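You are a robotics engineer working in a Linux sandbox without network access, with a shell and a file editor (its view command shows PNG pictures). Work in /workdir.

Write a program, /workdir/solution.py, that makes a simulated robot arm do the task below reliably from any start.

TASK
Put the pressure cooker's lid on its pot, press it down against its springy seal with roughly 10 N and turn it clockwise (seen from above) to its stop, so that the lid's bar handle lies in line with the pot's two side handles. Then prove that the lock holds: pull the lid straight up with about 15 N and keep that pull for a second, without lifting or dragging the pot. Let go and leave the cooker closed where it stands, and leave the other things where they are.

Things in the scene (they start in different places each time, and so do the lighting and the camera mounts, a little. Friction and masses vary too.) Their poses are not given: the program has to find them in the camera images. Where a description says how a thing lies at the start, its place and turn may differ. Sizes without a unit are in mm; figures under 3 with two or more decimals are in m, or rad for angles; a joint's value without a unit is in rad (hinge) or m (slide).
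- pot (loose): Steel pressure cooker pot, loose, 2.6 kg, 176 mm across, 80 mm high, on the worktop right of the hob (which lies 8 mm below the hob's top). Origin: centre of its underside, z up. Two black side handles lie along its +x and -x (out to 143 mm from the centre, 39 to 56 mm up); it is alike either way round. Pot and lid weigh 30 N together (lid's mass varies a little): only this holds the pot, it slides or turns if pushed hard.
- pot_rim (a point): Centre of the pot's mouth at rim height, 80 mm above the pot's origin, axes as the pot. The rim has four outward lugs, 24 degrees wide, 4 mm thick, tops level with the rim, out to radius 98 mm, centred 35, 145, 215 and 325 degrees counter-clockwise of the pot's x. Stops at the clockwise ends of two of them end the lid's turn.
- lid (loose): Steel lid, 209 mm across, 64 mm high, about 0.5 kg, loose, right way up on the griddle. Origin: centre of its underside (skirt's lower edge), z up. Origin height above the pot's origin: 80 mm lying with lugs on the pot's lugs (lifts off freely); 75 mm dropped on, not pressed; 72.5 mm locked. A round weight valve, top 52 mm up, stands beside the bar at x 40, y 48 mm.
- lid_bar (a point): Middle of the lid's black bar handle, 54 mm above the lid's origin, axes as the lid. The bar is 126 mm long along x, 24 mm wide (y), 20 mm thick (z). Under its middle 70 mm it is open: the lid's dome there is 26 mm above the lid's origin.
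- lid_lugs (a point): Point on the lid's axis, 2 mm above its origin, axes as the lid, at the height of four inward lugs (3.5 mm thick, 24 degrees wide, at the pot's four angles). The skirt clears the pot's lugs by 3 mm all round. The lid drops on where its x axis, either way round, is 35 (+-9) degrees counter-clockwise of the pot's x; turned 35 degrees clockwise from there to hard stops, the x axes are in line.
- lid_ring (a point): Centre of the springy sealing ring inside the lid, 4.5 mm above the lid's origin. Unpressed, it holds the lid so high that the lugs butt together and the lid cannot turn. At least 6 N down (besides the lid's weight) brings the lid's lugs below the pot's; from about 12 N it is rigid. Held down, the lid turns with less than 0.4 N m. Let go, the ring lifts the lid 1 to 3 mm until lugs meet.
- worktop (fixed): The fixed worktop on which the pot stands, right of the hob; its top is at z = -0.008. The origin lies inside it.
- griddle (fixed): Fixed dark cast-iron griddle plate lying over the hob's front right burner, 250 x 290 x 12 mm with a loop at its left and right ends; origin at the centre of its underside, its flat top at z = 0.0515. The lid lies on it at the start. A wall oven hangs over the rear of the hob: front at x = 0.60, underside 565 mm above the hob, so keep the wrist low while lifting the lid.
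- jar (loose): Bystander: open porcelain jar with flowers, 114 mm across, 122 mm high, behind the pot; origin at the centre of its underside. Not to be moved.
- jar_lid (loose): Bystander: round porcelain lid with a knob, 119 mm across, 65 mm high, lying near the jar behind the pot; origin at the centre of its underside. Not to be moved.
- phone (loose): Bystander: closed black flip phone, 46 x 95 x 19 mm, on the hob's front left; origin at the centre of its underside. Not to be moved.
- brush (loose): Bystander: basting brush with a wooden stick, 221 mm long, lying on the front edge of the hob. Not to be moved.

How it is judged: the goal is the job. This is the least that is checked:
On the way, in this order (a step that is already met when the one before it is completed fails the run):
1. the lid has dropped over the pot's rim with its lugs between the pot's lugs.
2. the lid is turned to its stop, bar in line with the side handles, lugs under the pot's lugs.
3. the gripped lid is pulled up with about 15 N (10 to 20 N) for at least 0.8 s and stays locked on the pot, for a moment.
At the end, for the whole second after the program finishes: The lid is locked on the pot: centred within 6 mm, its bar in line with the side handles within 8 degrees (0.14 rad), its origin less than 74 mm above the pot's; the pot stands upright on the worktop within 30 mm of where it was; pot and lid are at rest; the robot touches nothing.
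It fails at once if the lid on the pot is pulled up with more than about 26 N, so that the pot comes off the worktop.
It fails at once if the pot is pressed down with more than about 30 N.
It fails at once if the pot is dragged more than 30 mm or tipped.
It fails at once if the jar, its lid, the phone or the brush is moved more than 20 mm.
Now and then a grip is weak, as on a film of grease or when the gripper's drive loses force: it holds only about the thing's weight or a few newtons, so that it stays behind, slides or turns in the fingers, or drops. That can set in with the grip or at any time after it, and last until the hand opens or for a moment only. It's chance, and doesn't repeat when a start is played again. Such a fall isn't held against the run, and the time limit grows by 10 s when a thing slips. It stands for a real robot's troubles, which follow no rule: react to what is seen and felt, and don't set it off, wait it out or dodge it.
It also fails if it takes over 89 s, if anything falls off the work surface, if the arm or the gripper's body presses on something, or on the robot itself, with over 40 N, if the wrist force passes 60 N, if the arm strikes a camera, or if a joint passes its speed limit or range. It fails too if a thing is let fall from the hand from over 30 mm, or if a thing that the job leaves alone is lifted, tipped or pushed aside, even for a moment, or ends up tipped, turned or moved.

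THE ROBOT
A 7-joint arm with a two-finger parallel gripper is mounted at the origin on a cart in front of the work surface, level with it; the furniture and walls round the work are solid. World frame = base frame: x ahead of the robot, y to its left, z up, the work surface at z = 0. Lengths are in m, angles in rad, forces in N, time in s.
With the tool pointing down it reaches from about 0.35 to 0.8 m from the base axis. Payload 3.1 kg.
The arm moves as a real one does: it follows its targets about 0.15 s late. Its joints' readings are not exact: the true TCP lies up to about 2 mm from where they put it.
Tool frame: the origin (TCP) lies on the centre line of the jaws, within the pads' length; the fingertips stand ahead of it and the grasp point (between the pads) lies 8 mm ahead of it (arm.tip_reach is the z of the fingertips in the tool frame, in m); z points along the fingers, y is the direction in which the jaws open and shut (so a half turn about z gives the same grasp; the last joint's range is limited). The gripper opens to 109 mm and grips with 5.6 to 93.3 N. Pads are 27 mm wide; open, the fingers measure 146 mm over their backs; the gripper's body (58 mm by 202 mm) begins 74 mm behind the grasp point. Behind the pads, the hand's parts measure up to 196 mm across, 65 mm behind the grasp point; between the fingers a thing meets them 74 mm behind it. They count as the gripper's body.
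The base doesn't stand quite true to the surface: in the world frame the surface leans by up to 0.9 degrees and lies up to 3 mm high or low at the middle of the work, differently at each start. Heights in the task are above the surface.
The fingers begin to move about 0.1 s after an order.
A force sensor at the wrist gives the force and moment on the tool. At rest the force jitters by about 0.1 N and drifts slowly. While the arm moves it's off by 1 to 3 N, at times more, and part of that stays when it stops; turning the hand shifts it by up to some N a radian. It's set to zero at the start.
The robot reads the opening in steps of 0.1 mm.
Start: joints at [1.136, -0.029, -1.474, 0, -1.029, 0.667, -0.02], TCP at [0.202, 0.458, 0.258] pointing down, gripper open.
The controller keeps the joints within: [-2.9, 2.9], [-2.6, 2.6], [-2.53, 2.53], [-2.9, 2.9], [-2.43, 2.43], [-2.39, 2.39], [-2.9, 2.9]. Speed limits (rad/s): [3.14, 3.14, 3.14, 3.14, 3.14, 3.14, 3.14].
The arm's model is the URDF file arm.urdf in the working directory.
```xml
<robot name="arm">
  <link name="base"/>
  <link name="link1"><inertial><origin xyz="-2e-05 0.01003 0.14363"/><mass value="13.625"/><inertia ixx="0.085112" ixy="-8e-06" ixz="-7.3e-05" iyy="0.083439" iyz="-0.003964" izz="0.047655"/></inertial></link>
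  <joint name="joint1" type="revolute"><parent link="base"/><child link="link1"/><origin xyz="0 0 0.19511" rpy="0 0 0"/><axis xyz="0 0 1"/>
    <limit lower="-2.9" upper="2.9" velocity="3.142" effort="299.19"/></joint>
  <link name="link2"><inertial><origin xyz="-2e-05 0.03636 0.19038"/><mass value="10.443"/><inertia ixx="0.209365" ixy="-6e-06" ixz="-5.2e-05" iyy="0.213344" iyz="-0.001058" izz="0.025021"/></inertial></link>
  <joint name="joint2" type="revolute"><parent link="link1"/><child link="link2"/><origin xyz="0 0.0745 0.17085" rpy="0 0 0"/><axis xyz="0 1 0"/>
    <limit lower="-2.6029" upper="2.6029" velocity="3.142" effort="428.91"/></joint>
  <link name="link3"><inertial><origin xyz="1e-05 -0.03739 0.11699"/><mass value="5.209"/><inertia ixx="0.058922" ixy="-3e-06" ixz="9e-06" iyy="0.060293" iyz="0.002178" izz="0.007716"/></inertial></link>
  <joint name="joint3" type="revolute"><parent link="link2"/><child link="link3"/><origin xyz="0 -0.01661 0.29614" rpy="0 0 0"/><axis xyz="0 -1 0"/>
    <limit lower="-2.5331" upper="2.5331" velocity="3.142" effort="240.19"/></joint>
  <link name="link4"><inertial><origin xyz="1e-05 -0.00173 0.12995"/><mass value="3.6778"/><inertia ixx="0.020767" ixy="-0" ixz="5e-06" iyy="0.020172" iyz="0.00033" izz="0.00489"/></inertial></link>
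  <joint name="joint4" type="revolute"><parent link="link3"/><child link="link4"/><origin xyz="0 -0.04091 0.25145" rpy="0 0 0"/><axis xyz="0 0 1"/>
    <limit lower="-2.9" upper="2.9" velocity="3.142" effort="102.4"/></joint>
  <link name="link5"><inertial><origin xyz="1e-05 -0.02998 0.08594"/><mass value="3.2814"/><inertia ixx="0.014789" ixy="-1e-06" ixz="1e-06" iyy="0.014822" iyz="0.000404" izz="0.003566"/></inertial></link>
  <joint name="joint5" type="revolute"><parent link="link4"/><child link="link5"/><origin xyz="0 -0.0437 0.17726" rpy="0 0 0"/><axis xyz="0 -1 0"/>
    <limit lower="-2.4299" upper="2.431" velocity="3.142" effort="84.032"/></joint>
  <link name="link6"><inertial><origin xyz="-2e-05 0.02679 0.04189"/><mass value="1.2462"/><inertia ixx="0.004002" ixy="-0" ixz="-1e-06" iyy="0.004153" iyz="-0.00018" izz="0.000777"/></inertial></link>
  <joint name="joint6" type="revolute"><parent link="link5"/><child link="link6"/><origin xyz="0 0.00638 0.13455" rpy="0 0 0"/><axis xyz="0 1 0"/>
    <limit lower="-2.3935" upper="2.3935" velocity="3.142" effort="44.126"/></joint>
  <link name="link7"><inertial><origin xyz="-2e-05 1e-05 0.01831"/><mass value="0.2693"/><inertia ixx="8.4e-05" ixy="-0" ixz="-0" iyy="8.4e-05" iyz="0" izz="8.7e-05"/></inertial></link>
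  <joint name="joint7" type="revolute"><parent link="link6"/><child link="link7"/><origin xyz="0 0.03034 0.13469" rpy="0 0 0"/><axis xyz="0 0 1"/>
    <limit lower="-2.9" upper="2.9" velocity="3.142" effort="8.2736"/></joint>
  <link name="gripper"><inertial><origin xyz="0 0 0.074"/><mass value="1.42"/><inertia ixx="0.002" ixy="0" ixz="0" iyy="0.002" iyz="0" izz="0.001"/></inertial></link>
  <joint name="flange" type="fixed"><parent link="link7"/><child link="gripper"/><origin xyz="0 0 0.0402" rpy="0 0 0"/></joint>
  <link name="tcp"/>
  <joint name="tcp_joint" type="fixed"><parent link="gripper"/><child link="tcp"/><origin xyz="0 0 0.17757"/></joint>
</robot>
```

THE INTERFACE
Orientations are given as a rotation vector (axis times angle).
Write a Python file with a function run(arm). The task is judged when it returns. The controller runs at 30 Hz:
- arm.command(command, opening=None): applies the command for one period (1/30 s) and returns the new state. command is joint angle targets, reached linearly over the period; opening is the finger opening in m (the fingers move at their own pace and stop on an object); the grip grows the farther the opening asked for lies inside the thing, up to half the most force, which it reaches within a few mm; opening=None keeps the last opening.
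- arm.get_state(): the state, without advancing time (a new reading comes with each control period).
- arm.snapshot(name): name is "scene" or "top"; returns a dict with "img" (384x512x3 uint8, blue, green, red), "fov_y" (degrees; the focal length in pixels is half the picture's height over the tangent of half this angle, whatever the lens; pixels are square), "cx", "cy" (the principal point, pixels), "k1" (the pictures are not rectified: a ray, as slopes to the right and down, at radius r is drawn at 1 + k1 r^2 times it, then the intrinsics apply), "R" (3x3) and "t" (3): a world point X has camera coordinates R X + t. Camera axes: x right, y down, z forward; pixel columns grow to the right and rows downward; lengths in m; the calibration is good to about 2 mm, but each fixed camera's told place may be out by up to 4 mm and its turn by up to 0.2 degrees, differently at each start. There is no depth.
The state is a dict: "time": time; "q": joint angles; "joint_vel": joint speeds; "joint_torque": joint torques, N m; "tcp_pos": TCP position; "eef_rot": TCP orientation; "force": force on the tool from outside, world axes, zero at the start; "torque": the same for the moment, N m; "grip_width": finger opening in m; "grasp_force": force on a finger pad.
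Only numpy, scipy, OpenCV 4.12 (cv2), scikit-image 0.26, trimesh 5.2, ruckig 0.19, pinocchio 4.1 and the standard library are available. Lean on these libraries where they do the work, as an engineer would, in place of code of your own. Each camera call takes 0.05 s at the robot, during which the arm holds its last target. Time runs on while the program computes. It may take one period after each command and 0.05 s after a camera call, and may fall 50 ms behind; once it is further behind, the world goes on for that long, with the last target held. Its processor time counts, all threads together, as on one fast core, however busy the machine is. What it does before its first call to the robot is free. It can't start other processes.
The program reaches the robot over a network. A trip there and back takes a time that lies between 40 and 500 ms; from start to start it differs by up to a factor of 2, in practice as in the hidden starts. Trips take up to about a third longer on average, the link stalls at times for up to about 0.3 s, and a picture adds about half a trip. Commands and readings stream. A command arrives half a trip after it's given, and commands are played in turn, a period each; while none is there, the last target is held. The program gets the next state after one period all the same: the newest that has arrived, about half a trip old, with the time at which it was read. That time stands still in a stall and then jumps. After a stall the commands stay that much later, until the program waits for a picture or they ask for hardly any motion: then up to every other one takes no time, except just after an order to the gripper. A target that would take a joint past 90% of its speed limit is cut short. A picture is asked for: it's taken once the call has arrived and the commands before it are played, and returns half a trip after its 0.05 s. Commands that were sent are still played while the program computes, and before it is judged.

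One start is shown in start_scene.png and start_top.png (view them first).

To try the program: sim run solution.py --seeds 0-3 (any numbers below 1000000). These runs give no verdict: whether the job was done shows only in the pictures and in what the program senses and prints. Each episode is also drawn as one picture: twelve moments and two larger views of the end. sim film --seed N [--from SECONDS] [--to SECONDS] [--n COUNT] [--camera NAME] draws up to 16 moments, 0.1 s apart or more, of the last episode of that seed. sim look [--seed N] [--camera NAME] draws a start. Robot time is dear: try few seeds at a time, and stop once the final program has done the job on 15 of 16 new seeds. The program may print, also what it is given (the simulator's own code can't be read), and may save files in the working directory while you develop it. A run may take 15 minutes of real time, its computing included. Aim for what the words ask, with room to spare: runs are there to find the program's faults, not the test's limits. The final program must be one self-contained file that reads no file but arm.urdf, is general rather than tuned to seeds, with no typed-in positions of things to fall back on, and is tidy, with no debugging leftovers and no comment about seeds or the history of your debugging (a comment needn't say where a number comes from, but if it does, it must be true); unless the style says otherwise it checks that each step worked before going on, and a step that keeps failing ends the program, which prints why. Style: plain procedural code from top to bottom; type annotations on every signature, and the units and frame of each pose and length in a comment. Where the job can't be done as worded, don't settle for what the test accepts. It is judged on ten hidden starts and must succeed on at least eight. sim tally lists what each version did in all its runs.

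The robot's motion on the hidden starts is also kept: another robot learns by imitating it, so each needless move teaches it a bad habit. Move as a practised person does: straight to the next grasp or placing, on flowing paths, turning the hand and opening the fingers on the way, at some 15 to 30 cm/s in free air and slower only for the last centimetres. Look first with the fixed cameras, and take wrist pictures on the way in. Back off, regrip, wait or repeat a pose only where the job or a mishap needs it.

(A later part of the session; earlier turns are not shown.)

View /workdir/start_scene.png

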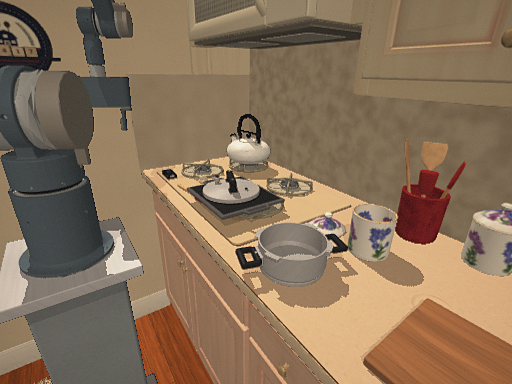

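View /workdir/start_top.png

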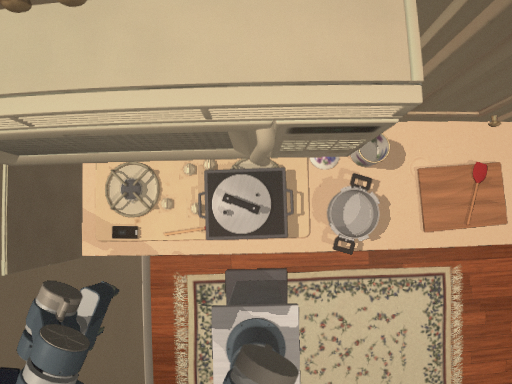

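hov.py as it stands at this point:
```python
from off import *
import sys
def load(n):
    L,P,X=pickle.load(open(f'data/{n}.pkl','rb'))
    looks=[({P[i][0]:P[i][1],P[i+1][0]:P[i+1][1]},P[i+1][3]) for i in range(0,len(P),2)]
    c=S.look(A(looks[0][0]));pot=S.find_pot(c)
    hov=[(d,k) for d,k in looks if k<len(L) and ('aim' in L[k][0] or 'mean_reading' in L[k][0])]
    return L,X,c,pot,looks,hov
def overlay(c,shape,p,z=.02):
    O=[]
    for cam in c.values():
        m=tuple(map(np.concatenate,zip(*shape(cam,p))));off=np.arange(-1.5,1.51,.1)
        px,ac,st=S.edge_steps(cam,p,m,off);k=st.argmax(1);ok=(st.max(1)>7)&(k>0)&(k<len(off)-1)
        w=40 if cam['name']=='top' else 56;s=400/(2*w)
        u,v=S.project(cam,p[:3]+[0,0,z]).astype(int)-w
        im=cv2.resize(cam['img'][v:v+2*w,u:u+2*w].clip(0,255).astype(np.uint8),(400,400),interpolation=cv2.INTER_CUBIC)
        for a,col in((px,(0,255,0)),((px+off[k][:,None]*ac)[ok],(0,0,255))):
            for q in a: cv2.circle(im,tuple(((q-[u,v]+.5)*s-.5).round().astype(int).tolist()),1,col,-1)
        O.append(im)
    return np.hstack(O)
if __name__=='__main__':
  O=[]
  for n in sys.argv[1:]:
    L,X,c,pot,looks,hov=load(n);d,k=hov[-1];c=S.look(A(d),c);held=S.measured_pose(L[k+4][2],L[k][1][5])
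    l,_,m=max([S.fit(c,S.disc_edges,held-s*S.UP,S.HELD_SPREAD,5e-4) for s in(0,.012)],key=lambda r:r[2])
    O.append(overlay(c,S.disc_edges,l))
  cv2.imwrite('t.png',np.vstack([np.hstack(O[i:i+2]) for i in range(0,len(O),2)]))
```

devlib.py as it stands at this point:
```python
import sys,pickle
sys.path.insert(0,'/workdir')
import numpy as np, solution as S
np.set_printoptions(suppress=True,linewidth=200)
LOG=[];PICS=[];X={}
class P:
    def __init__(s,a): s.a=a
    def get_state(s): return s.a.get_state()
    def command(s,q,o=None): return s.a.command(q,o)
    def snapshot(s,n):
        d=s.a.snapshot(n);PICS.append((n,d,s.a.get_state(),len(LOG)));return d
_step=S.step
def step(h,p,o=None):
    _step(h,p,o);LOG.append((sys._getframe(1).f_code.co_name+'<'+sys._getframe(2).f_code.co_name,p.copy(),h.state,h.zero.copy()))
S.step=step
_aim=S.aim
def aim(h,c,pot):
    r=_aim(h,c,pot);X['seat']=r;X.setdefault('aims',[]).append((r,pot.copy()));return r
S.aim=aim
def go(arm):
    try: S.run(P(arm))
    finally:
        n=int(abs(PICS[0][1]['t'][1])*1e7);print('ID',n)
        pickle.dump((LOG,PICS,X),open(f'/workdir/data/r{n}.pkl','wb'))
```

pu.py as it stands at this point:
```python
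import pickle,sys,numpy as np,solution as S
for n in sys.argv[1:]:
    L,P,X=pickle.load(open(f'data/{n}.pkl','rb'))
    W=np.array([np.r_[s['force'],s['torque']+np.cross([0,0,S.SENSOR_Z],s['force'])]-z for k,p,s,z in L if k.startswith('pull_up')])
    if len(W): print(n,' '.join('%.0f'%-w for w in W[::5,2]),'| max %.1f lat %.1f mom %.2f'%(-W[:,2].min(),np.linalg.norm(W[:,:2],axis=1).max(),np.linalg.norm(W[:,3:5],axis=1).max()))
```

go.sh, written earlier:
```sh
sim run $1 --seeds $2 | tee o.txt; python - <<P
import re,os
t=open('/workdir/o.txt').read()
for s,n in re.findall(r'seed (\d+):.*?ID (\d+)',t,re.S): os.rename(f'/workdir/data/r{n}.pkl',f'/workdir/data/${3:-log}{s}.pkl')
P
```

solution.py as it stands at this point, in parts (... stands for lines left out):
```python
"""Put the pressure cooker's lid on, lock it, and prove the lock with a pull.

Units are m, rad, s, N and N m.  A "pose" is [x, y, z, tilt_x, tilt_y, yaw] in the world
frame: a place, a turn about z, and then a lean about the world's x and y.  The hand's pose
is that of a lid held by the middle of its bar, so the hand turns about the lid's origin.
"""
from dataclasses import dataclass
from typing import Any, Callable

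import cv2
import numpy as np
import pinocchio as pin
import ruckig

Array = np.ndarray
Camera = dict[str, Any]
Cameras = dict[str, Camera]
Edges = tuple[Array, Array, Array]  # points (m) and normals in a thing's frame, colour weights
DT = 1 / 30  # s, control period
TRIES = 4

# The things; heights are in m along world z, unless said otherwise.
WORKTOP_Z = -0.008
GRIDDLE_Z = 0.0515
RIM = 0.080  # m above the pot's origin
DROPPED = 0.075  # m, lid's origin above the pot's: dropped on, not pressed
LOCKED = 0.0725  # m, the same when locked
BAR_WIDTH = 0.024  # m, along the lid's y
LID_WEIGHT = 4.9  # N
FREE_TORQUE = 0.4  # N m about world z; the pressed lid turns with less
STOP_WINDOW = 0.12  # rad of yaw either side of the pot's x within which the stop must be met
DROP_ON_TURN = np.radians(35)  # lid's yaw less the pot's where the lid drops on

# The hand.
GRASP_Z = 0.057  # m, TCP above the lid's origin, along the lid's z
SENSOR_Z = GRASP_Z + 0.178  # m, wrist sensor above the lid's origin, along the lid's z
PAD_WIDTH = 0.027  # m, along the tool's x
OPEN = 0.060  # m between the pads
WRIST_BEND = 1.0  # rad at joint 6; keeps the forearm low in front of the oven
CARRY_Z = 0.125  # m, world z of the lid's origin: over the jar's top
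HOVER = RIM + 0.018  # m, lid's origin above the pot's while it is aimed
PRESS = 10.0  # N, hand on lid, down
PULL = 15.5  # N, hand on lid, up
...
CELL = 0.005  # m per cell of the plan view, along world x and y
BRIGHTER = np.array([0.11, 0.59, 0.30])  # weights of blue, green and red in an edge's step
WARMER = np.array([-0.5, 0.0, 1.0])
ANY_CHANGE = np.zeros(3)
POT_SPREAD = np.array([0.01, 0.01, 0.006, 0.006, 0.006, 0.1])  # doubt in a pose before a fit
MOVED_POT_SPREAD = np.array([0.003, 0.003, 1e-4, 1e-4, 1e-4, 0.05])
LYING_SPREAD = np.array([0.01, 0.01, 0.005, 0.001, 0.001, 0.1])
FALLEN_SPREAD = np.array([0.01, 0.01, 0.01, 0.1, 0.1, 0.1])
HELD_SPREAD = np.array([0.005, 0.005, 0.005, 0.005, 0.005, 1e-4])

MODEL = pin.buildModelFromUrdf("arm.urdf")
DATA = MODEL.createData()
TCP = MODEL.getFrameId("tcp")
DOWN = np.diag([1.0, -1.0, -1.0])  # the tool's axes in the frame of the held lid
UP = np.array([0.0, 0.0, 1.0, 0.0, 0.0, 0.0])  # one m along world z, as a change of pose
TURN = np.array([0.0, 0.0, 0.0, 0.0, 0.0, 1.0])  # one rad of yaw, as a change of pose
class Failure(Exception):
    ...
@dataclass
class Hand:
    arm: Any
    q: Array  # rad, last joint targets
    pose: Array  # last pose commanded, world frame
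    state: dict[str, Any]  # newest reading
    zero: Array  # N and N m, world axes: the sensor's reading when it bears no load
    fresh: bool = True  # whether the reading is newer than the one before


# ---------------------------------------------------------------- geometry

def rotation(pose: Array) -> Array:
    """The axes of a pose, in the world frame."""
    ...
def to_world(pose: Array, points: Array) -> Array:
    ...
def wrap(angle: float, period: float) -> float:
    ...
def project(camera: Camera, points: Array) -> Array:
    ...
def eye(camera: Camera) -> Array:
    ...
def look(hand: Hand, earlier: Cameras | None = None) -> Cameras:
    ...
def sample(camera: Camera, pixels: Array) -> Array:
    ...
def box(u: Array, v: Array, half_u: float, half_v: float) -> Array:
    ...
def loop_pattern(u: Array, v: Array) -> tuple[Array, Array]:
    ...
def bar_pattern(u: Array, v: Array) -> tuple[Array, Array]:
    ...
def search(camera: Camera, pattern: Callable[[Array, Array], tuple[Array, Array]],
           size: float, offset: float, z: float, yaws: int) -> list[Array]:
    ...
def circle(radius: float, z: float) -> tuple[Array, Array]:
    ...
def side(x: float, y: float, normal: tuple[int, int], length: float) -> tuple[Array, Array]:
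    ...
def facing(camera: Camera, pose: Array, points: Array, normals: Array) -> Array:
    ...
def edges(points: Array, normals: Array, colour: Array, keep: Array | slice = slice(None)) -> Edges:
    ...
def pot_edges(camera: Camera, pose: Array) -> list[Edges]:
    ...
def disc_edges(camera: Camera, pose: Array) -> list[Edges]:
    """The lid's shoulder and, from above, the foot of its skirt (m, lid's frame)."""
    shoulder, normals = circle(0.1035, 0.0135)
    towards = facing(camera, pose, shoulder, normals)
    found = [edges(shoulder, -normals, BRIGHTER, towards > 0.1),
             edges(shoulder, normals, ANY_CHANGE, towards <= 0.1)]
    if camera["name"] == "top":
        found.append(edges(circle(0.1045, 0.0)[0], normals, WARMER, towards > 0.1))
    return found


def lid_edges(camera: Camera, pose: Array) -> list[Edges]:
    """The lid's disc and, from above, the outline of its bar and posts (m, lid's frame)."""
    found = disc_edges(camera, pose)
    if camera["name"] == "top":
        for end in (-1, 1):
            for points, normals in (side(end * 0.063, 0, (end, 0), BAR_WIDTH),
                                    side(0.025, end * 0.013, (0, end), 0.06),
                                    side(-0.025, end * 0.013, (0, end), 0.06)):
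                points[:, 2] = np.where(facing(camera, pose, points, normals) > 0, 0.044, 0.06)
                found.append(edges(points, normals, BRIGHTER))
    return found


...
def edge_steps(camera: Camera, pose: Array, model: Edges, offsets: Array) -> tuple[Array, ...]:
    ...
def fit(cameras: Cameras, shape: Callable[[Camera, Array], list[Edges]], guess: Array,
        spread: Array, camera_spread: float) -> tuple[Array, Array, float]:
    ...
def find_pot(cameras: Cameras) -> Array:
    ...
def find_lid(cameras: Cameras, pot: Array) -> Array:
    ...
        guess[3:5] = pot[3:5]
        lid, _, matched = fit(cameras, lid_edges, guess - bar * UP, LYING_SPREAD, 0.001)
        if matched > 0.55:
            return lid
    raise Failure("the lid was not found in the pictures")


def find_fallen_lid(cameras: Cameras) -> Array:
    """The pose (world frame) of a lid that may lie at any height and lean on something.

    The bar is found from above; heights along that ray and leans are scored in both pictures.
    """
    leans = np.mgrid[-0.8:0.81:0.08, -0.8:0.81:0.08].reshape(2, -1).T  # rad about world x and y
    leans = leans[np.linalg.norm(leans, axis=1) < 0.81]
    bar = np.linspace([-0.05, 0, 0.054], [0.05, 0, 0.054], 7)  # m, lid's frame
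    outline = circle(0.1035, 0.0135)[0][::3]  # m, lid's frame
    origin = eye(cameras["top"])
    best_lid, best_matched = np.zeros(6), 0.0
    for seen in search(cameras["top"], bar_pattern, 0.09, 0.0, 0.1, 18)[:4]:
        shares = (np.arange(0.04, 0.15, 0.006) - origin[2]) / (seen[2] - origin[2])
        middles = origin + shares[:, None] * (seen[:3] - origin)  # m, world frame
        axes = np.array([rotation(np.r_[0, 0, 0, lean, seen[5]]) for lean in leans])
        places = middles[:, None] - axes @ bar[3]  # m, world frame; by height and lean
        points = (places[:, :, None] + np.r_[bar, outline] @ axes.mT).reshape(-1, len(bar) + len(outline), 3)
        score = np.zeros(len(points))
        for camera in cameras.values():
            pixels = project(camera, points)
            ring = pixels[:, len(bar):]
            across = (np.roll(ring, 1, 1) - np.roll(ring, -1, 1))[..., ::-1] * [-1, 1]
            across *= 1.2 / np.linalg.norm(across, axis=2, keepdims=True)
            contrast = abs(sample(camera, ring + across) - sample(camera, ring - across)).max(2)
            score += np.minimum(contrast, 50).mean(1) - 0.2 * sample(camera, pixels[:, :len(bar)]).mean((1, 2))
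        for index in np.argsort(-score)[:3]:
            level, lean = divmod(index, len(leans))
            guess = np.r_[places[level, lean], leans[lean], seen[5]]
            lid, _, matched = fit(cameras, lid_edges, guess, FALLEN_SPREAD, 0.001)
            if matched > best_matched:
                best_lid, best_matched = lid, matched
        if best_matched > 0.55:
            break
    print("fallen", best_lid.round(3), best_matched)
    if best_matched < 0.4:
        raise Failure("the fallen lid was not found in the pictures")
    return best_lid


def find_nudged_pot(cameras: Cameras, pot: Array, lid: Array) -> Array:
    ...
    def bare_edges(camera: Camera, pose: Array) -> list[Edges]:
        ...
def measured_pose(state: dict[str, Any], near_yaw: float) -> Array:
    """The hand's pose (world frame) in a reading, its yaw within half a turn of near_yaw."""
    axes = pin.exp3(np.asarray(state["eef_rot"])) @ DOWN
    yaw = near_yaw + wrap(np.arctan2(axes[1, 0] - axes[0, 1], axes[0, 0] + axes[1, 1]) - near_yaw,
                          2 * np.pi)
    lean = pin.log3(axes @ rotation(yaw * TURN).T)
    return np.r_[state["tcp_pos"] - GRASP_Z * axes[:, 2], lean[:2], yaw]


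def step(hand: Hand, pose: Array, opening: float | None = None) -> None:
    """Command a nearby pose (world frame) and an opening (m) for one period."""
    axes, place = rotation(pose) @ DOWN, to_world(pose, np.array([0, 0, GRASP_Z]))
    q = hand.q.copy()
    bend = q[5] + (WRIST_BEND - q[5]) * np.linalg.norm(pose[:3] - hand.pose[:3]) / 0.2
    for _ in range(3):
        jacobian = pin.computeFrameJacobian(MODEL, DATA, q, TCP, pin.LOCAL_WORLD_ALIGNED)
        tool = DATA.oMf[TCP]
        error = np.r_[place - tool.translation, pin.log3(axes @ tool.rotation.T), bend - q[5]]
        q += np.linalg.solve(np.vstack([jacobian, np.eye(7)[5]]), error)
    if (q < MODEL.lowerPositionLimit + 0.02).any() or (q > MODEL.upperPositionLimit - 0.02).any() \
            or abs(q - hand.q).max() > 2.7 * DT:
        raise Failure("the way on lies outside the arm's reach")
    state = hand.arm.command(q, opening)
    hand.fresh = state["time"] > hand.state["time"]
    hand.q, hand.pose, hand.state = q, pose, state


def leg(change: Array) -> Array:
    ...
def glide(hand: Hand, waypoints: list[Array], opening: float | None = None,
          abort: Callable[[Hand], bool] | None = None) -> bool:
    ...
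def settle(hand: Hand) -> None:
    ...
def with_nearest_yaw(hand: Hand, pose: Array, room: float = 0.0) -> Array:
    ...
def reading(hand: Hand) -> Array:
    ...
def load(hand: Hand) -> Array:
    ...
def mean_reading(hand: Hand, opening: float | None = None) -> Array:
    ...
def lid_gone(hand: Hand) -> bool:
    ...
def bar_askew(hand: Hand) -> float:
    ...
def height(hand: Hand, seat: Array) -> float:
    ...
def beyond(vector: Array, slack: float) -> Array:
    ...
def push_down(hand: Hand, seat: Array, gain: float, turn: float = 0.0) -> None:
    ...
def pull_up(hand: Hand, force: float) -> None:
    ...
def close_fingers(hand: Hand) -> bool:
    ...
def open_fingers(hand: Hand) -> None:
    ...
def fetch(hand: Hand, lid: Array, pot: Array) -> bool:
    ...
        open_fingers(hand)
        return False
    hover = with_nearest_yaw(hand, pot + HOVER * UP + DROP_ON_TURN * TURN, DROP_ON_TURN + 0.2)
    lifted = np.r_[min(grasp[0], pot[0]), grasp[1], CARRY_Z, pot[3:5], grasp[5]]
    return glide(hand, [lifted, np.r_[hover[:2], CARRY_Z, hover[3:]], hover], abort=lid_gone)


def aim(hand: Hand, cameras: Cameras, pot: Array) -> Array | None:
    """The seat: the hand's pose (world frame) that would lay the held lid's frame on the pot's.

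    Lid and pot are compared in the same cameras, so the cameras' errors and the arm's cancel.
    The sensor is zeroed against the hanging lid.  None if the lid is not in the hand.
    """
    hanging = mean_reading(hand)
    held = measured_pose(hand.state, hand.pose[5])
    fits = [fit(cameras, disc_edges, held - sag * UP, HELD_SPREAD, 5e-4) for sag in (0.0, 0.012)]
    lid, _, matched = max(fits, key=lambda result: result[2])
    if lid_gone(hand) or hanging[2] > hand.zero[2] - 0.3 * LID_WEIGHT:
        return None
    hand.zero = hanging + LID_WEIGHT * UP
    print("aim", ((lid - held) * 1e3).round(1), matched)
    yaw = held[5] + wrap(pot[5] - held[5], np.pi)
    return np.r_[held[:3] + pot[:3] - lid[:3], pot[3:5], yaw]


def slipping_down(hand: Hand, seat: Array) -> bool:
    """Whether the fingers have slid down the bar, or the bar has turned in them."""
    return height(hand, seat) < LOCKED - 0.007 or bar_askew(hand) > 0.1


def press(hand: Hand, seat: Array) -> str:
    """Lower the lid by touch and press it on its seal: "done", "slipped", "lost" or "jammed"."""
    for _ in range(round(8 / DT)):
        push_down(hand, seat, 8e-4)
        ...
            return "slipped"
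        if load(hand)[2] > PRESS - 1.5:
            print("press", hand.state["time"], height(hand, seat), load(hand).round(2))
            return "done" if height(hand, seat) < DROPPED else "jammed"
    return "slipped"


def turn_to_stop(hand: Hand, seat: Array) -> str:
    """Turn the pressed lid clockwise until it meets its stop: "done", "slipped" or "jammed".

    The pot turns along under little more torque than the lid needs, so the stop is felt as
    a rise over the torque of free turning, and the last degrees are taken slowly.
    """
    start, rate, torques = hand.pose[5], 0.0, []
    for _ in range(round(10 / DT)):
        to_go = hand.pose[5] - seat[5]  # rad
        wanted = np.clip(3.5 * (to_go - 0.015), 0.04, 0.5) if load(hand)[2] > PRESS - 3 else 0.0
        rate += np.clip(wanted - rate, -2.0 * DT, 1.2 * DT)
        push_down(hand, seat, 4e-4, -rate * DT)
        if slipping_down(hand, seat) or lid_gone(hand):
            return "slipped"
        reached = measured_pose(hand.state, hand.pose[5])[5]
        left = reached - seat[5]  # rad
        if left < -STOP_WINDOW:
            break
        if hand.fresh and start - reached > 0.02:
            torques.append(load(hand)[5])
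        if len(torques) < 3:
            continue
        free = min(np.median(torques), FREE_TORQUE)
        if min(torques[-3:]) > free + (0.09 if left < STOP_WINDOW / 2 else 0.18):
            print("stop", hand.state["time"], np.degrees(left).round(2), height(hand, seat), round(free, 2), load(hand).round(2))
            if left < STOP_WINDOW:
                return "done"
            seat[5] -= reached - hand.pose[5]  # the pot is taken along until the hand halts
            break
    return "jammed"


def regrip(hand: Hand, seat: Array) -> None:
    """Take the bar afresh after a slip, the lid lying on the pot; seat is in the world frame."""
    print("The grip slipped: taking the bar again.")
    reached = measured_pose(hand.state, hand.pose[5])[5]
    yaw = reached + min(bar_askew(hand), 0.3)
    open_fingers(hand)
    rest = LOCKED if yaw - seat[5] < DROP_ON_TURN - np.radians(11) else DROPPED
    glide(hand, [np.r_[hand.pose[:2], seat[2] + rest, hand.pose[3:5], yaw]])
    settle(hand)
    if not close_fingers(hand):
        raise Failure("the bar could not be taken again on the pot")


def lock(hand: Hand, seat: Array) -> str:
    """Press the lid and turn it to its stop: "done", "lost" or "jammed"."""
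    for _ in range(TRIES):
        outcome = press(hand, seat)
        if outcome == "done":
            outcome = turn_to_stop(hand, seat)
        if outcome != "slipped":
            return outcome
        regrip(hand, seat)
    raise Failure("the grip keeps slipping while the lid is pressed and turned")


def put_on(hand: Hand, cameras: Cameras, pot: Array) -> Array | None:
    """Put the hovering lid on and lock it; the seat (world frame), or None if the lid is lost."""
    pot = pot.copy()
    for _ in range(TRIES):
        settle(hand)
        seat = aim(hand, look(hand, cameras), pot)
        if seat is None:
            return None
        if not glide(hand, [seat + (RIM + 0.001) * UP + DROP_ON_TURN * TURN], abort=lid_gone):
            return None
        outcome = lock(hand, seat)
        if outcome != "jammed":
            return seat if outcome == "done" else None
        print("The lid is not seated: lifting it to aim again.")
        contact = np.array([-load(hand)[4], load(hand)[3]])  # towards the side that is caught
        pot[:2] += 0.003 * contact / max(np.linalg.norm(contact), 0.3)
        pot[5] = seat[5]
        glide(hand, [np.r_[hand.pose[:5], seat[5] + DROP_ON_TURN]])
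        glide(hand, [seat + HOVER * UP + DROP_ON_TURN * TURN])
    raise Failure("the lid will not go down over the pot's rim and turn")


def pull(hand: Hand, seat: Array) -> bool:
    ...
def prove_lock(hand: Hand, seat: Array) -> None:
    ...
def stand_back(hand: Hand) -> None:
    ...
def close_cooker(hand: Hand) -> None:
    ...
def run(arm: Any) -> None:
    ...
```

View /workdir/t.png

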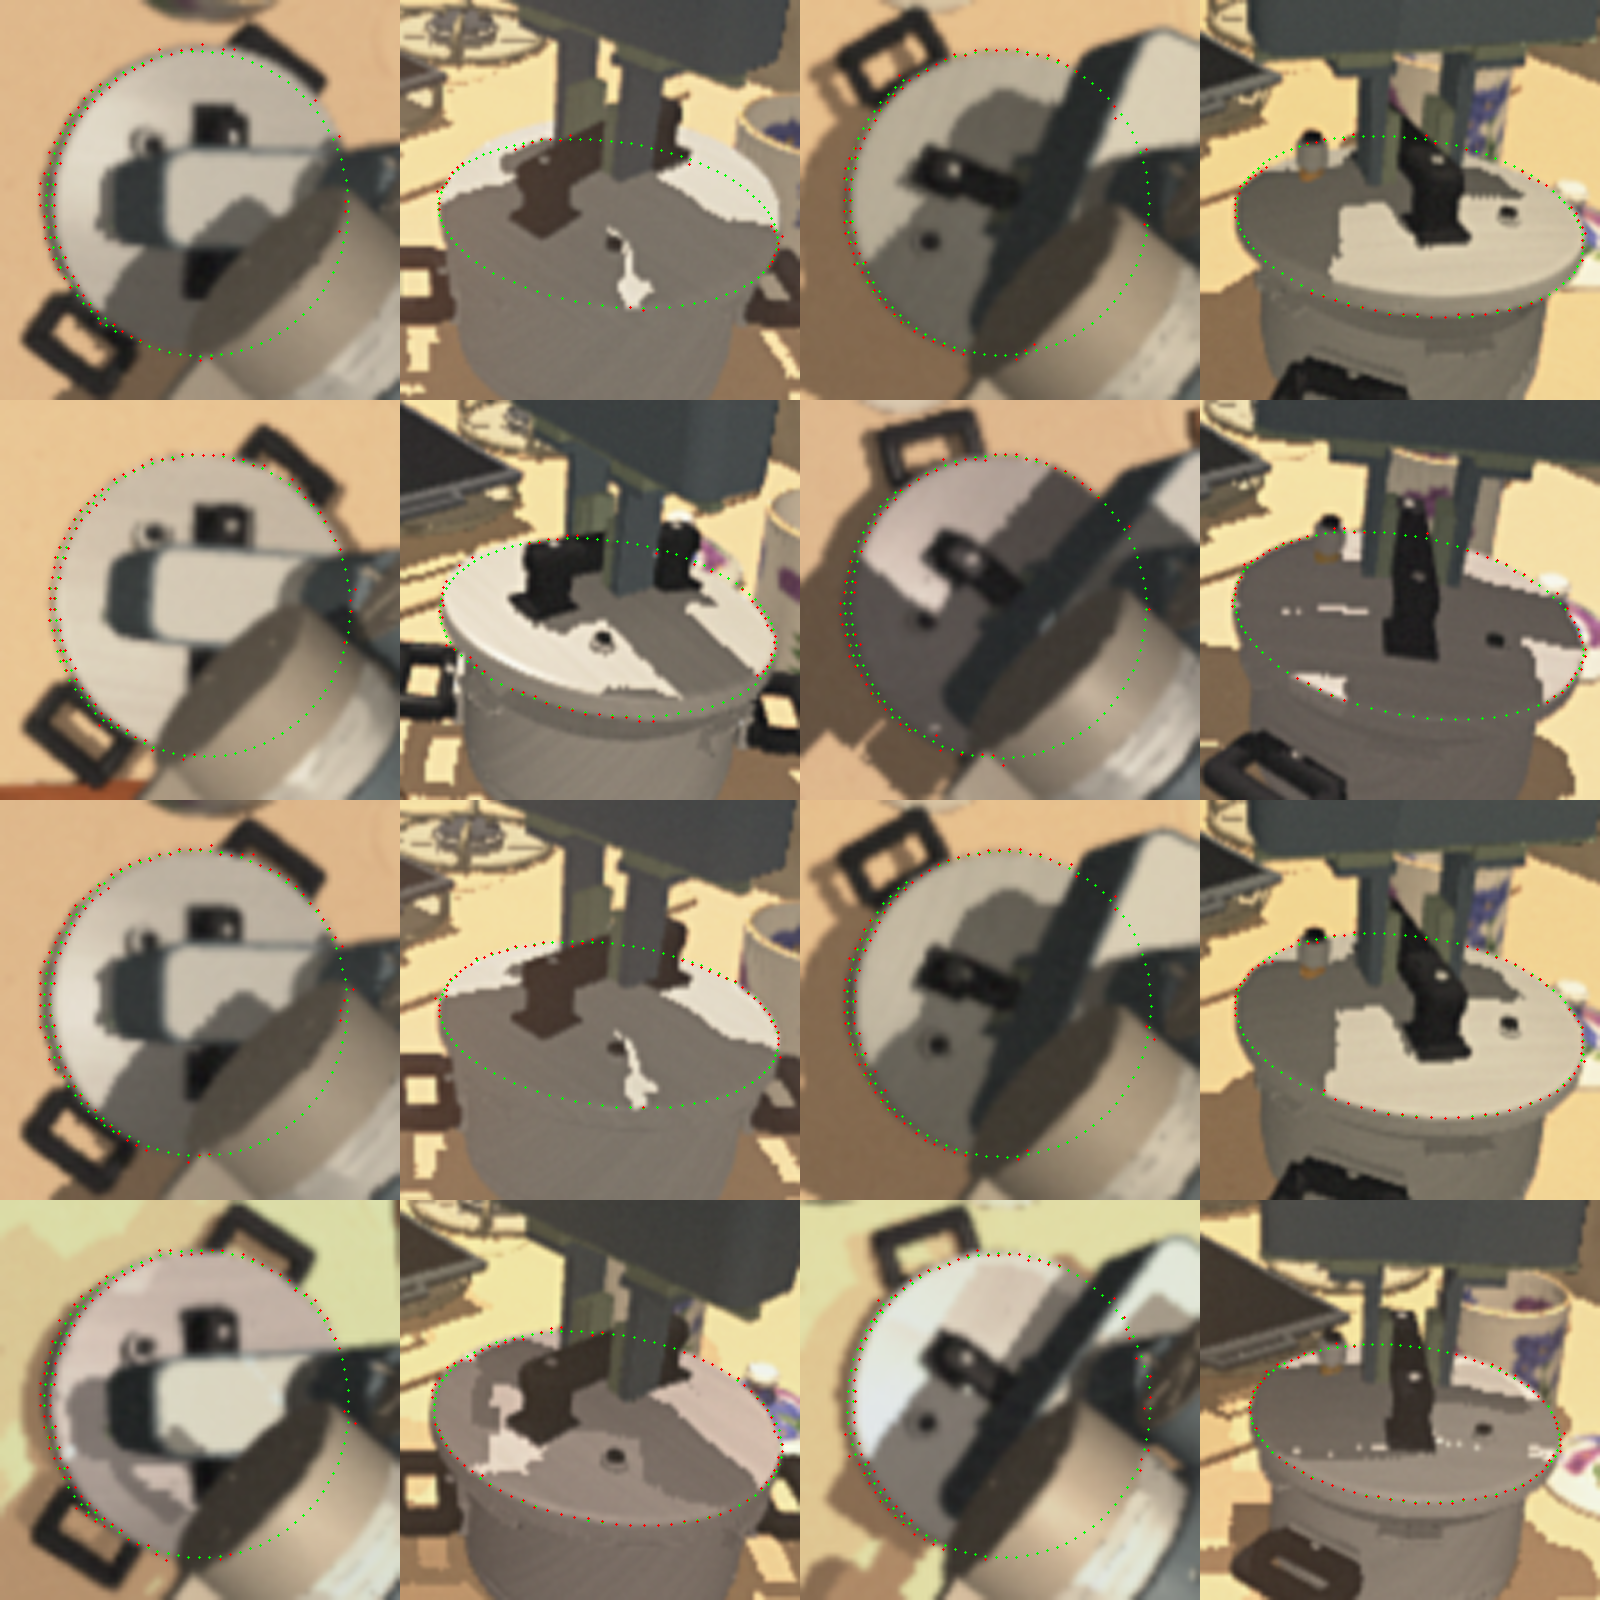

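```bash
cd /workdir; cat > ev.py <<'E'
from hov import *
TR={'pr0':(1.2,-1),'pr1':(1.6,1),'pr2':(.2,-1),'pr3':(-.1,-.4)}
D=[]
for n in 'pr0 pr1 pr2 pr3 log4 log5 log6 log7 log8 log9 dr0 dr1 dr2 dr3'.split():
    L,X,c,pot,looks,hov=load(n);d,k=hov[-1];c=S.look(A(d),c);held=S.measured_pose(L[k+4][2],L[k][1][5])
    e=[l for l in L if l[0].startswith('pull_up') or 'pull_up' in l[0]];m=S.measured_pose(e[len(e)*2//3][2],0)
    seat,pot=X['aims'][-1];tr=np.r_[seat[:2]+np.array(TR.get(n,(np.nan,np.nan)))/1e3,m[2]-.0725]
    D.append((n,c,held,pot,tr))
def foot(cam,p):
    f=S.disc_edges(cam,p)
    if cam['name']=='scene':
        P,N=S.circle(.1045,0);f.append(S.edges(P,N,S.ANY_CHANGE,S.facing(cam,p,P,N)>.2))
    return f
B=np.array([0,0,S.GRASP_Z])
for shape,ts in((S.disc_edges,.008),(foot,.008),(foot,.02)):
  print()
  for n,c,held,pot,tr in D:
    R=[]
    for sag in(0,.012):
      for pitch in(0,-.05,.05,-.1,.1):
        g=held+np.r_[0,0,-sag,-pitch*np.sin(held[5]),pitch*np.cos(held[5]),0];g[:3]+=S.to_world(held,B)-S.to_world(np.r_[held[:3],g[3:]],B)
        l,_,m=S.fit(c,shape,g,np.r_[.005,.005,.005,ts,ts,1e-4],5e-4);R.append((m,sag,pitch,l))
    m,sag,pitch,l=max(R,key=lambda r:r[0]+.03*(r[2]==0))
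    seat=held[:3]+S.to_world(pot,B)-S.to_world(l,B)
    print(n,'%.2f/%.2f/%.2f'%(m,R[0][0],max(r[0] for r in R if abs(r[3]-l)[3:5].max()>.02)),sag,pitch,(l-held)[3:5]*1e3,'err',(seat-tr)*1e3)
E
python ev.py
```

```text

pr0 0.46/0.46/0.46 0 0 [-0.8  4.8] err [-1.4  1.  -0.4]
pr1 0.51/0.51/0.48 0 0 [ 6.3 -2.8] err [-1.5 -0.8  0.5]
pr2 0.57/0.57/0.56 0 0 [ 1.  -4.1] err [-0.1  1.  -0.9]
pr3 0.43/0.43/0.33 0 0 [-7.5 -4.3] err [ 0.4 -0.1 -0.2]
log4 0.57/0.54/0.44 0.012 0 [-6.  -2.6] err [nan nan 1.4]
log5 0.60/0.60/0.50 0 0 [4.9 4.1] err [ nan  nan -1.4]
log6 0.61/0.61/0.52 0.012 0 [2.4 5.4] err [ nan  nan -0.5]
log7 0.53/0.53/0.46 0 0 [-0.3 -5.2] err [ nan  nan -0.4]
log8 0.52/0.52/0.44 0 0 [ 8.2 -6. ] err [ nan  nan -1.4]
log9 0.68/0.68/0.50 0 0 [3.7 0.2] err [ nan  nan -1.8]
dr0 0.46/0.28/0.41 0 0.1 [  -8.3 -115. ] err [ nan  nan -9.4]
dr1 0.52/0.45/0.46 0 -0.1 [-95.2  48. ] err [nan nan 0.3]
dr2 0.52/0.52/0.55 0 0 [24.5  8.2] err [nan nan 3.7]
dr3 0.40/0.40/0.34 0 0 [-3.5  0.2] err [ nan  nan -0.6]

pr0 0.42/0.42/0.42 0 0 [-0.5  3.3] err [-1.3  1.  -0.4]
pr1 0.52/0.48/0.46 0 0.05 [15.  -3.1] err [-2.  -0.9  0.5]
pr2 0.59/0.59/0.56 0 0 [-3.6 -1.8] err [-0.2  0.6 -1. ]
pr3 0.38/0.38/0.31 0 0 [-9.6 -4. ] err [ 0.2 -0.3 -0.2]
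log4 0.49/0.49/0.43 0.012 0 [-6.3 -2.1] err [nan nan 1.6]
log5 0.55/0.55/0.46 0 0 [5.2 5.6] err [ nan  nan -1.4]
log6 0.57/0.57/0.48 0 0 [3.5 4.1] err [ nan  nan -0.7]
log7 0.50/0.50/0.44 0 0 [-5.2 -1. ] err [ nan  nan -0.8]
log8 0.47/0.47/0.45 0 0 [ 2.  -5.2] err [ nan  nan -1.9]
log9 0.58/0.57/0.48 0.012 0 [ 5.3 -0.3] err [ nan  nan -1.4]
dr0 0.43/0.26/0.35 0 0.1 [  -4.4 -121.4] err [nan nan -9.]
dr1 0.52/0.42/0.43 0 -0.1 [-95.6  54.9] err [nan nan 0.1]
dr2 0.59/0.49/0.52 0 -0.1 [ 6.1 90.5] err [ nan  nan -1.2]
dr3 0.37/0.36/0.32 0.012 0 [-4.7 -0.3] err [ nan  nan -0.2]

pr0 0.41/0.41/0.40 0 0 [-2.5  6. ] err [-1.5  0.9 -0.4]
pr1 0.50/0.50/0.44 0 0 [ 6.8 -1.2] err [-1.9 -1.   0.6]
pr2 0.59/0.59/0.59 0 0 [-3.4 -2.9] err [-0.1  0.6 -1.1]
pr3 0.39/0.39/0.31 0 0 [-11.4  -5.3] err [ 0.3 -0.4 -0.4]
log4 0.48/0.48/0.42 0 0 [-3.6 -2. ] err [nan nan 0.7]
log5 0.54/0.50/0.45 0 0.05 [7.2 5.3] err [ nan  nan -1.3]
log6 0.56/0.56/0.45 0 0 [3.7 5.5] err [ nan  nan -0.6]
log7 0.50/0.50/0.38 0 0 [-5.7 -1.1] err [ nan  nan -0.8]
log8 0.45/0.45/0.46 0 0 [ 1.9 -7.1] err [ nan  nan -1.8]
log9 0.59/0.59/0.44 0 0 [ 5.7 -0.2] err [ nan  nan -1.7]
dr0 0.45/0.26/0.36 0 0.1 [   1.4 -141.9] err [ nan  nan -7.8]
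dr1 0.49/0.41/0.43 0 -0.1 [-97.3  57.2] err [nan nan 0.1]
dr2 0.59/0.52/0.55 0 -0.1 [ 3.8 89.3] err [ nan  nan -1.1]
dr3 0.37/0.37/0.33 0 0 [-5.6 -0.8] err [ nan  nan -0.6]
```

```bash
cd /workdir; python - <<'E'
s=open('solution.py').read()
def cut(a,b,new):
    global s
    i=s.index(a);j=s.index(b,i);s=s[:i]+new+s[j:]
def rep(a,b):
    global s
    assert a in s,a
    s=s.replace(a,b)
rep("circle(0.1035, 0.0135)","circle(*SHOULDER)")
rep("BAR_WIDTH = 0.024","SHOULDER = (0.1035, 0.014)  # m, radius and height of the skirt's upper edge in the lid's frame\nFOOT = (0.1045, 0.0)  # m, the same of its lower edge\nBAR_WIDTH = 0.024")
rep("circle(0.1045, 0.0)","circle(*FOOT)")
rep("HELD_SPREAD = np.array([0.005, 0.005, 0.005, 0.005, 0.005, 1e-4])","HELD_SPREAD = np.array([0.005, 0.005, 0.005, 0.012, 0.012, 1e-4])")
rep('''def lid_edges(''','''def held_edges(camera: Camera, pose: Array) -> list[Edges]:
    """The lid's disc and, from the side, the foot of its hanging skirt (m, lid's frame)."""
    found = disc_edges(camera, pose)
    if camera["name"] == "scene":
        foot, normals = circle(*FOOT)
        found.append(edges(foot, normals, ANY_CHANGE, facing(camera, pose, foot, normals) > 0.2))
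    return found


def lid_edges(''')
rep('''def find_fallen_lid(''','''def find_held_lid(cameras: Cameras, held: Array) -> Array:
    """The pose of the lid in a hand at `held` (world frame); it may have slid or swung there."""
    jaws = rotation(held)[:, 1]
    best_lid, best_score = held, 0.0
    for sag, swing in product((0.0, 0.012), (0.0, -0.06, 0.06, -0.12, 0.12)):  # m, rad
        guess = held + np.r_[0, 0, -sag, swing * jaws[:2], 0]
        guess[:3] += to_world(held, GRASP) - to_world(np.r_[held[:3], guess[3:]], GRASP)
        lid, _, matched = fit(cameras, held_edges, guess, HELD_SPREAD, 5e-4)
        score = matched + (0.03 if swing == 0 else 0.0)
        if score > best_score:
            best_lid, best_score = lid, score
    print("aim", ((best_lid - held) * 1e3).round(1), round(best_score, 2))
    return best_lid


def find_fallen_lid(''')
rep("from dataclasses import dataclass\n","from dataclasses import dataclass\nfrom itertools import product\n")
rep("GRASP_Z = 0.057  # m, TCP above the lid's origin, along the lid's z\nSENSOR_Z = GRASP_Z + 0.178  # m, wrist sensor above the lid's origin, along the lid's z",
    "GRASP = np.array([0.0, 0.0, 0.057])  # m, the TCP in the held lid's frame\nSENSOR_Z = GRASP[2] + 0.178  # m, wrist sensor above the lid's origin, along the lid's z")
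rep('GRASP_Z * axes[:, 2]','axes @ GRASP')
rep('to_world(pose, np.array([0, 0, GRASP_Z]))','to_world(pose, GRASP)')
rep("    fresh: bool = True","    sag: float = 0.0  # m along world z by which the lid has slid down in the fingers\n    fresh: bool = True")
cut('def aim(','def slipping_down','''def aim(hand: Hand, cameras: Cameras, pot: Array) -> Array | None:
    """Bring the lid just over the rim; the seat (world frame), or None if the lid is lost.

    The seat is the hand's pose that would lay the lid's frame on the pot's.  Lid and pot are
    compared in the same cameras, so the cameras' errors and the arm's cancel.
    """
    settle(hand)
    cameras = look(hand, cameras)
    hanging = mean_reading(hand)
    if lid_gone(hand) or hanging[2] > hand.zero[2] - 0.3 * LID_WEIGHT:
        return None
    hand.zero = hanging + LID_WEIGHT * UP
    held = measured_pose(hand.state, hand.pose[5])
    lid = find_held_lid(cameras, held)
    hand.sag = max(held[2] - lid[2] - 0.004, 0.0)  # less what the cameras may be out by
    seat = np.r_[held[:3] + to_world(pot, GRASP) - to_world(lid, GRASP), pot[3:5],
                 held[5] + wrap(pot[5] - held[5], np.pi)]
    gap = 0.001 + FOOT[0] * np.linalg.norm(lid[3:5] - pot[3:5])  # m, over the rim
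    return seat if glide(hand, [seat + (RIM + gap) * UP + DROP_ON_TURN * TURN], abort=lid_gone) else None


''')
rep('def turn_to_stop(hand: Hand, seat: Array)','def turn_to_stop(hand: Hand, seat: Array, torques: list[float])')
rep('''    a rise over the torque of free turning, and the last degrees are taken slowly.
''','''    a rise over the torque of free turning, and the last degrees are taken slowly.  `torques`
    (N m about world z) gathers what is felt, over all the grips of one turn.
''')
rep("start, rate, torques = hand.pose[5], 0.0, []","start, rate = hand.pose[5], 0.0")
rep("(0.09 if","(0.08 if")
rep("    glide(hand, [np.r_[hand.pose[:2], seat[2] + rest, hand.pose[3:5], yaw]])","    seat[2] -= hand.sag\n    hand.sag = 0.0\n    glide(hand, [np.r_[hand.pose[:2], seat[2] + rest, seat[3:5], yaw]])")
rep('''    for _ in range(TRIES):
        outcome = press(hand, seat)
        if outcome == "done":
            outcome = turn_to_stop(hand, seat)''','''    torques: list[float] = []
    for _ in range(TRIES):
        outcome = press(hand, seat)
        if outcome == "done":
            outcome = turn_to_stop(hand, seat, torques)''')
cut('def put_on','        outcome = lock(','''def lift_off(hand: Hand, seat: Array) -> None:
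    """Turn a jammed lid back and lift it to hover, too gently to take the pot along."""
    glide(hand, [np.r_[hand.pose[:5], seat[5] + DROP_ON_TURN]])
    for _ in range(round(6 / DT)):
        pull_up(hand, PULL)
        if height(hand, seat) > RIM:
            glide(hand, [seat + HOVER * UP + DROP_ON_TURN * TURN])
            return
    raise Failure("the lid is stuck on the pot and will neither turn nor lift")


def put_on(hand: Hand, cameras: Cameras, pot: Array) -> Array | None:
    """Put the hovering lid on and lock it; the seat (world frame), or None if the lid is lost."""
    pot = pot.copy()
    for _ in range(TRIES):
        seat = aim(hand, cameras, pot)
        if seat is None:
            return None
''')
rep('''        glide(hand, [np.r_[hand.pose[:5], seat[5] + DROP_ON_TURN]])
        glide(hand, [seat + HOVER * UP + DROP_ON_TURN * TURN])
    raise Failure("the lid will not''','''        lift_off(hand, seat)
    raise Failure("the lid will not''')
open('solution.py','w').write(s)
E
cat > slip.py <<'E'
import sys
sys.path.insert(0,'/workdir')
import devlib, solution as S, numpy as np
MODE={6007818:'lift',5835876:'turn',5730108:'pull',5703569:'miss',5872651:'press',5836663:'light'}
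st=dict(on=False,done=False,n=0)
mode=lambda:MODE[int(abs(devlib.PICS[0][1]['t'][1])*1e7)]
_s=S.step
def step(h,p,o=None):
    who=[sys._getframe(i).f_code.co_name for i in(1,2,3)];m=mode()
    if st['on'] and o==S.OPEN: st['on']=False;st['done']=True
    if not st['done'] and not st['on']:
        if (m=='lift' and who[:2]==['glide','fetch'] and h.state['grasp_force']>20) or (m=='turn' and 'turn_to_stop' in who and p[5]-devlib.X['seat'][5]<.25) or (m=='pull' and 'pull' in who and S.load(h)[2]<-8) or (m=='press' and 'press' in who and S.load(h)[2]>-2) or (m=='light' and who[:2]==['glide','fetch'] and h.state['grasp_force']>20 and p[2]>.12):
            st['on']=True;print('inject',m,h.state['time'])
    if st['on']:
        st['n']+=1;o=.0238 if m!='light' else .0236
        if m=='lift': o=.0245 if st['n']<22 else 0.
    _s(h,p,o)
S.step=step
_h=S.find_held_lid
def held(c,h):
    l=_h(c,h)
    if mode()=='miss': l=l+[.004,-.003,0,0,0,0]
    return l
S.find_held_lid=held
def run(arm): devlib.go(arm)
E
bash go.sh slip.py 4-9 sl; python pu.py sl{4..9}
```

```text
seed 4: ran (25.82 s, 0.49 s of it while the program computed)
  peaks (forces smoothed over 0.04 s; joint_speed as a share of its limit): {'wrist_N': 17.11, 'joint_speed': 0.35}
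  printed:
    inject lift 4.3167
    The lid is not in the hand: looking for it.
    fallen [ 0.505  0.008  0.057  0.053 -0.003  1.78 ] 0.7702702702702703
    pot [ 0.  -0.   0.  -0.   0.  -1.2] 0.9602272727272727
    aim [-5.4  1.8 -6.2 -2.1 43.7  0. ] 0.49
    press 17.3583 0.06957343364987084 [-1.86  1.81  8.6  -0.07 -0.09  0.01]
    stop 20.0583 0.16 0.06901097157151906 0.24 [ 0.85  0.21  9.71 -0.    0.07  0.38]
    pull 22.6333 0.07059484594685207 [  1.86  -0.88 -16.05  -0.29  -0.2    0.02]
    The lid is locked and has held the pull. [ 0.6  -0.09  0.55  0.    0.13  0.01]
    ID 6007818
seed 5: ran (32.24 s, 0.29 s of it while the program computed)
  peaks (forces smoothed over 0.04 s; joint_speed as a share of its limit): {'wrist_N': 18.12, 'joint_speed': 0.42}
  printed:
    aim [-0.3  0.3  1.4  3.6  1.2  0. ] 0.57
    The grip slipped: taking the bar again.
    The grip slipped: taking the bar again.
    press 19.1 0.07167893879712633 [-1.89  1.54  8.52  0.14  0.06 -0.  ]
    inject turn 20.025
    stop 22.025 -0.24 0.07093357858922106 0.23 [ 0.22 -0.49  9.68  0.05  0.07  0.36]
    The grip slipped: taking the bar again.
    pull 29.0167 0.07251872602921289 [  1.31  -0.84 -15.86  -0.12  -0.16   0.02]
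    The lid is locked and has held the pull. [ 1.01  0.15  2.41 -0.05  0.22 -0.02]
    ID 5835876
seed 6: ran (29.73 s, 0.3 s of it while the program computed)
  peaks (forces smoothed over 0.04 s; joint_speed as a share of its limit): {'wrist_N': 16.9, 'joint_speed': 0.41}
  printed:
    aim [-0.1 -1.1 -0.5  1.9  3.6 -0. ] 0.58
    press 10.025 0.0713175123686135 [-2.21  0.2   8.92  0.19 -0.01 -0.02]
    stop 12.5917 0.88 0.07097692837137398 0.19 [-0.41 -1.73 10.02  0.1   0.17  0.34]
    inject pull 13.9167
    The grip slipped: taking the bar again.
    The grip slipped: taking the bar again.
    The grip slipped: taking the bar again.
    pull 26.5917 0.07276784786658665 [  1.4   -1.23 -16.27  -0.21  -0.27   0.01]
    The lid is locked and has held the pull. [ 0.88 -0.5   1.48  0.11  0.19  0.01]
    ID 5730108
seed 7: ran (19.86 s, 0.28 s of it while the program computed)
  peaks (forces smoothed over 0.04 s; joint_speed as a share of its limit): {'wrist_N': 17.44, 'joint_speed': 0.26}
  printed:
    aim [ 1.3  0.2  0.2 -9.1 -3.4 -0. ] 0.52
    press 10.425 0.07264021051286017 [ 3.85 -2.28  8.77  0.42  0.32  0.07]
    stop 13.15 0.82 0.07175290914655502 0.25 [ 0.67 -0.35 10.23 -0.05 -0.04  0.38]
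    pull 16.625 0.07344947640595097 [  1.73  -1.85 -16.55  -0.2   -0.32  -0.  ]
    The lid is locked and has held the pull. [-0.13 -0.19  1.81  0.01 -0.04 -0.  ]
    ID 5703569
seed 8: ran (24.28 s, 0.33 s of it while the program computed)
  peaks (forces smoothed over 0.04 s; joint_speed as a share of its limit): {'wrist_N': 16.11, 'joint_speed': 0.25}
  printed:
    aim [  0.6   0.5   0.9   4.1 -11.2   0. ] 0.48
    inject press 9.7167
    The grip slipped: taking the bar again.
    press 15.25 0.07133679998865211 [-1.99  1.45  8.55  0.13  0.05  0.01]
    stop 18.3833 -0.54 0.07073974001904813 0.24 [-0.14  0.59  9.77 -0.12  0.08  0.45]
    pull 21.0917 0.07249554053053399 [  1.06  -1.08 -16.44  -0.29  -0.18   0.01]
    The lid is locked and has held the pull. [-0.09  0.21 -0.25 -0.05 -0.02  0.01]
    ID 5872651
seed 9: ran (23.7 s, 0.28 s of it while the program computed)
  peaks (forces smoothed over 0.04 s; joint_speed as a share of its limit): {'wrist_N': 17.74, 'joint_speed': 0.22}
  printed:
    inject light 4.9333
    aim [-1.5  0.8 -0.4  5.4  0.1 -0. ] 0.64
    press 9.5167 0.07281492865989275 [-2.23  0.4   8.58 -0.06  0.01  0.01]
    stop 11.775 1.21 0.07229331318661186 0.25 [-1.06 -0.69  9.56  0.01 -0.09  0.39]
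    The grip slipped: taking the bar again.
    pull 20.5167 0.07251049506697814 [  1.38  -0.97 -15.99  -0.43  -0.23   0.01]
    The lid is locked and has held the pull. [-0.88  0.06  0.77  0.   -0.2  -0.  ]
    ID 5836663
seed 4 drawn, picture: /workdir/pics/film_35_4.png
seed 5 drawn, picture: /workdir/pics/film_35_5.png
seed 6 drawn, picture: /workdir/pics/film_35_6.png
seed 7 drawn, picture: /workdir/pics/film_35_7.png
seed 8 drawn, picture: /workdir/pics/film_35_8.png
seed 9 drawn, picture: /workdir/pics/film_35_9.png
6 run
```

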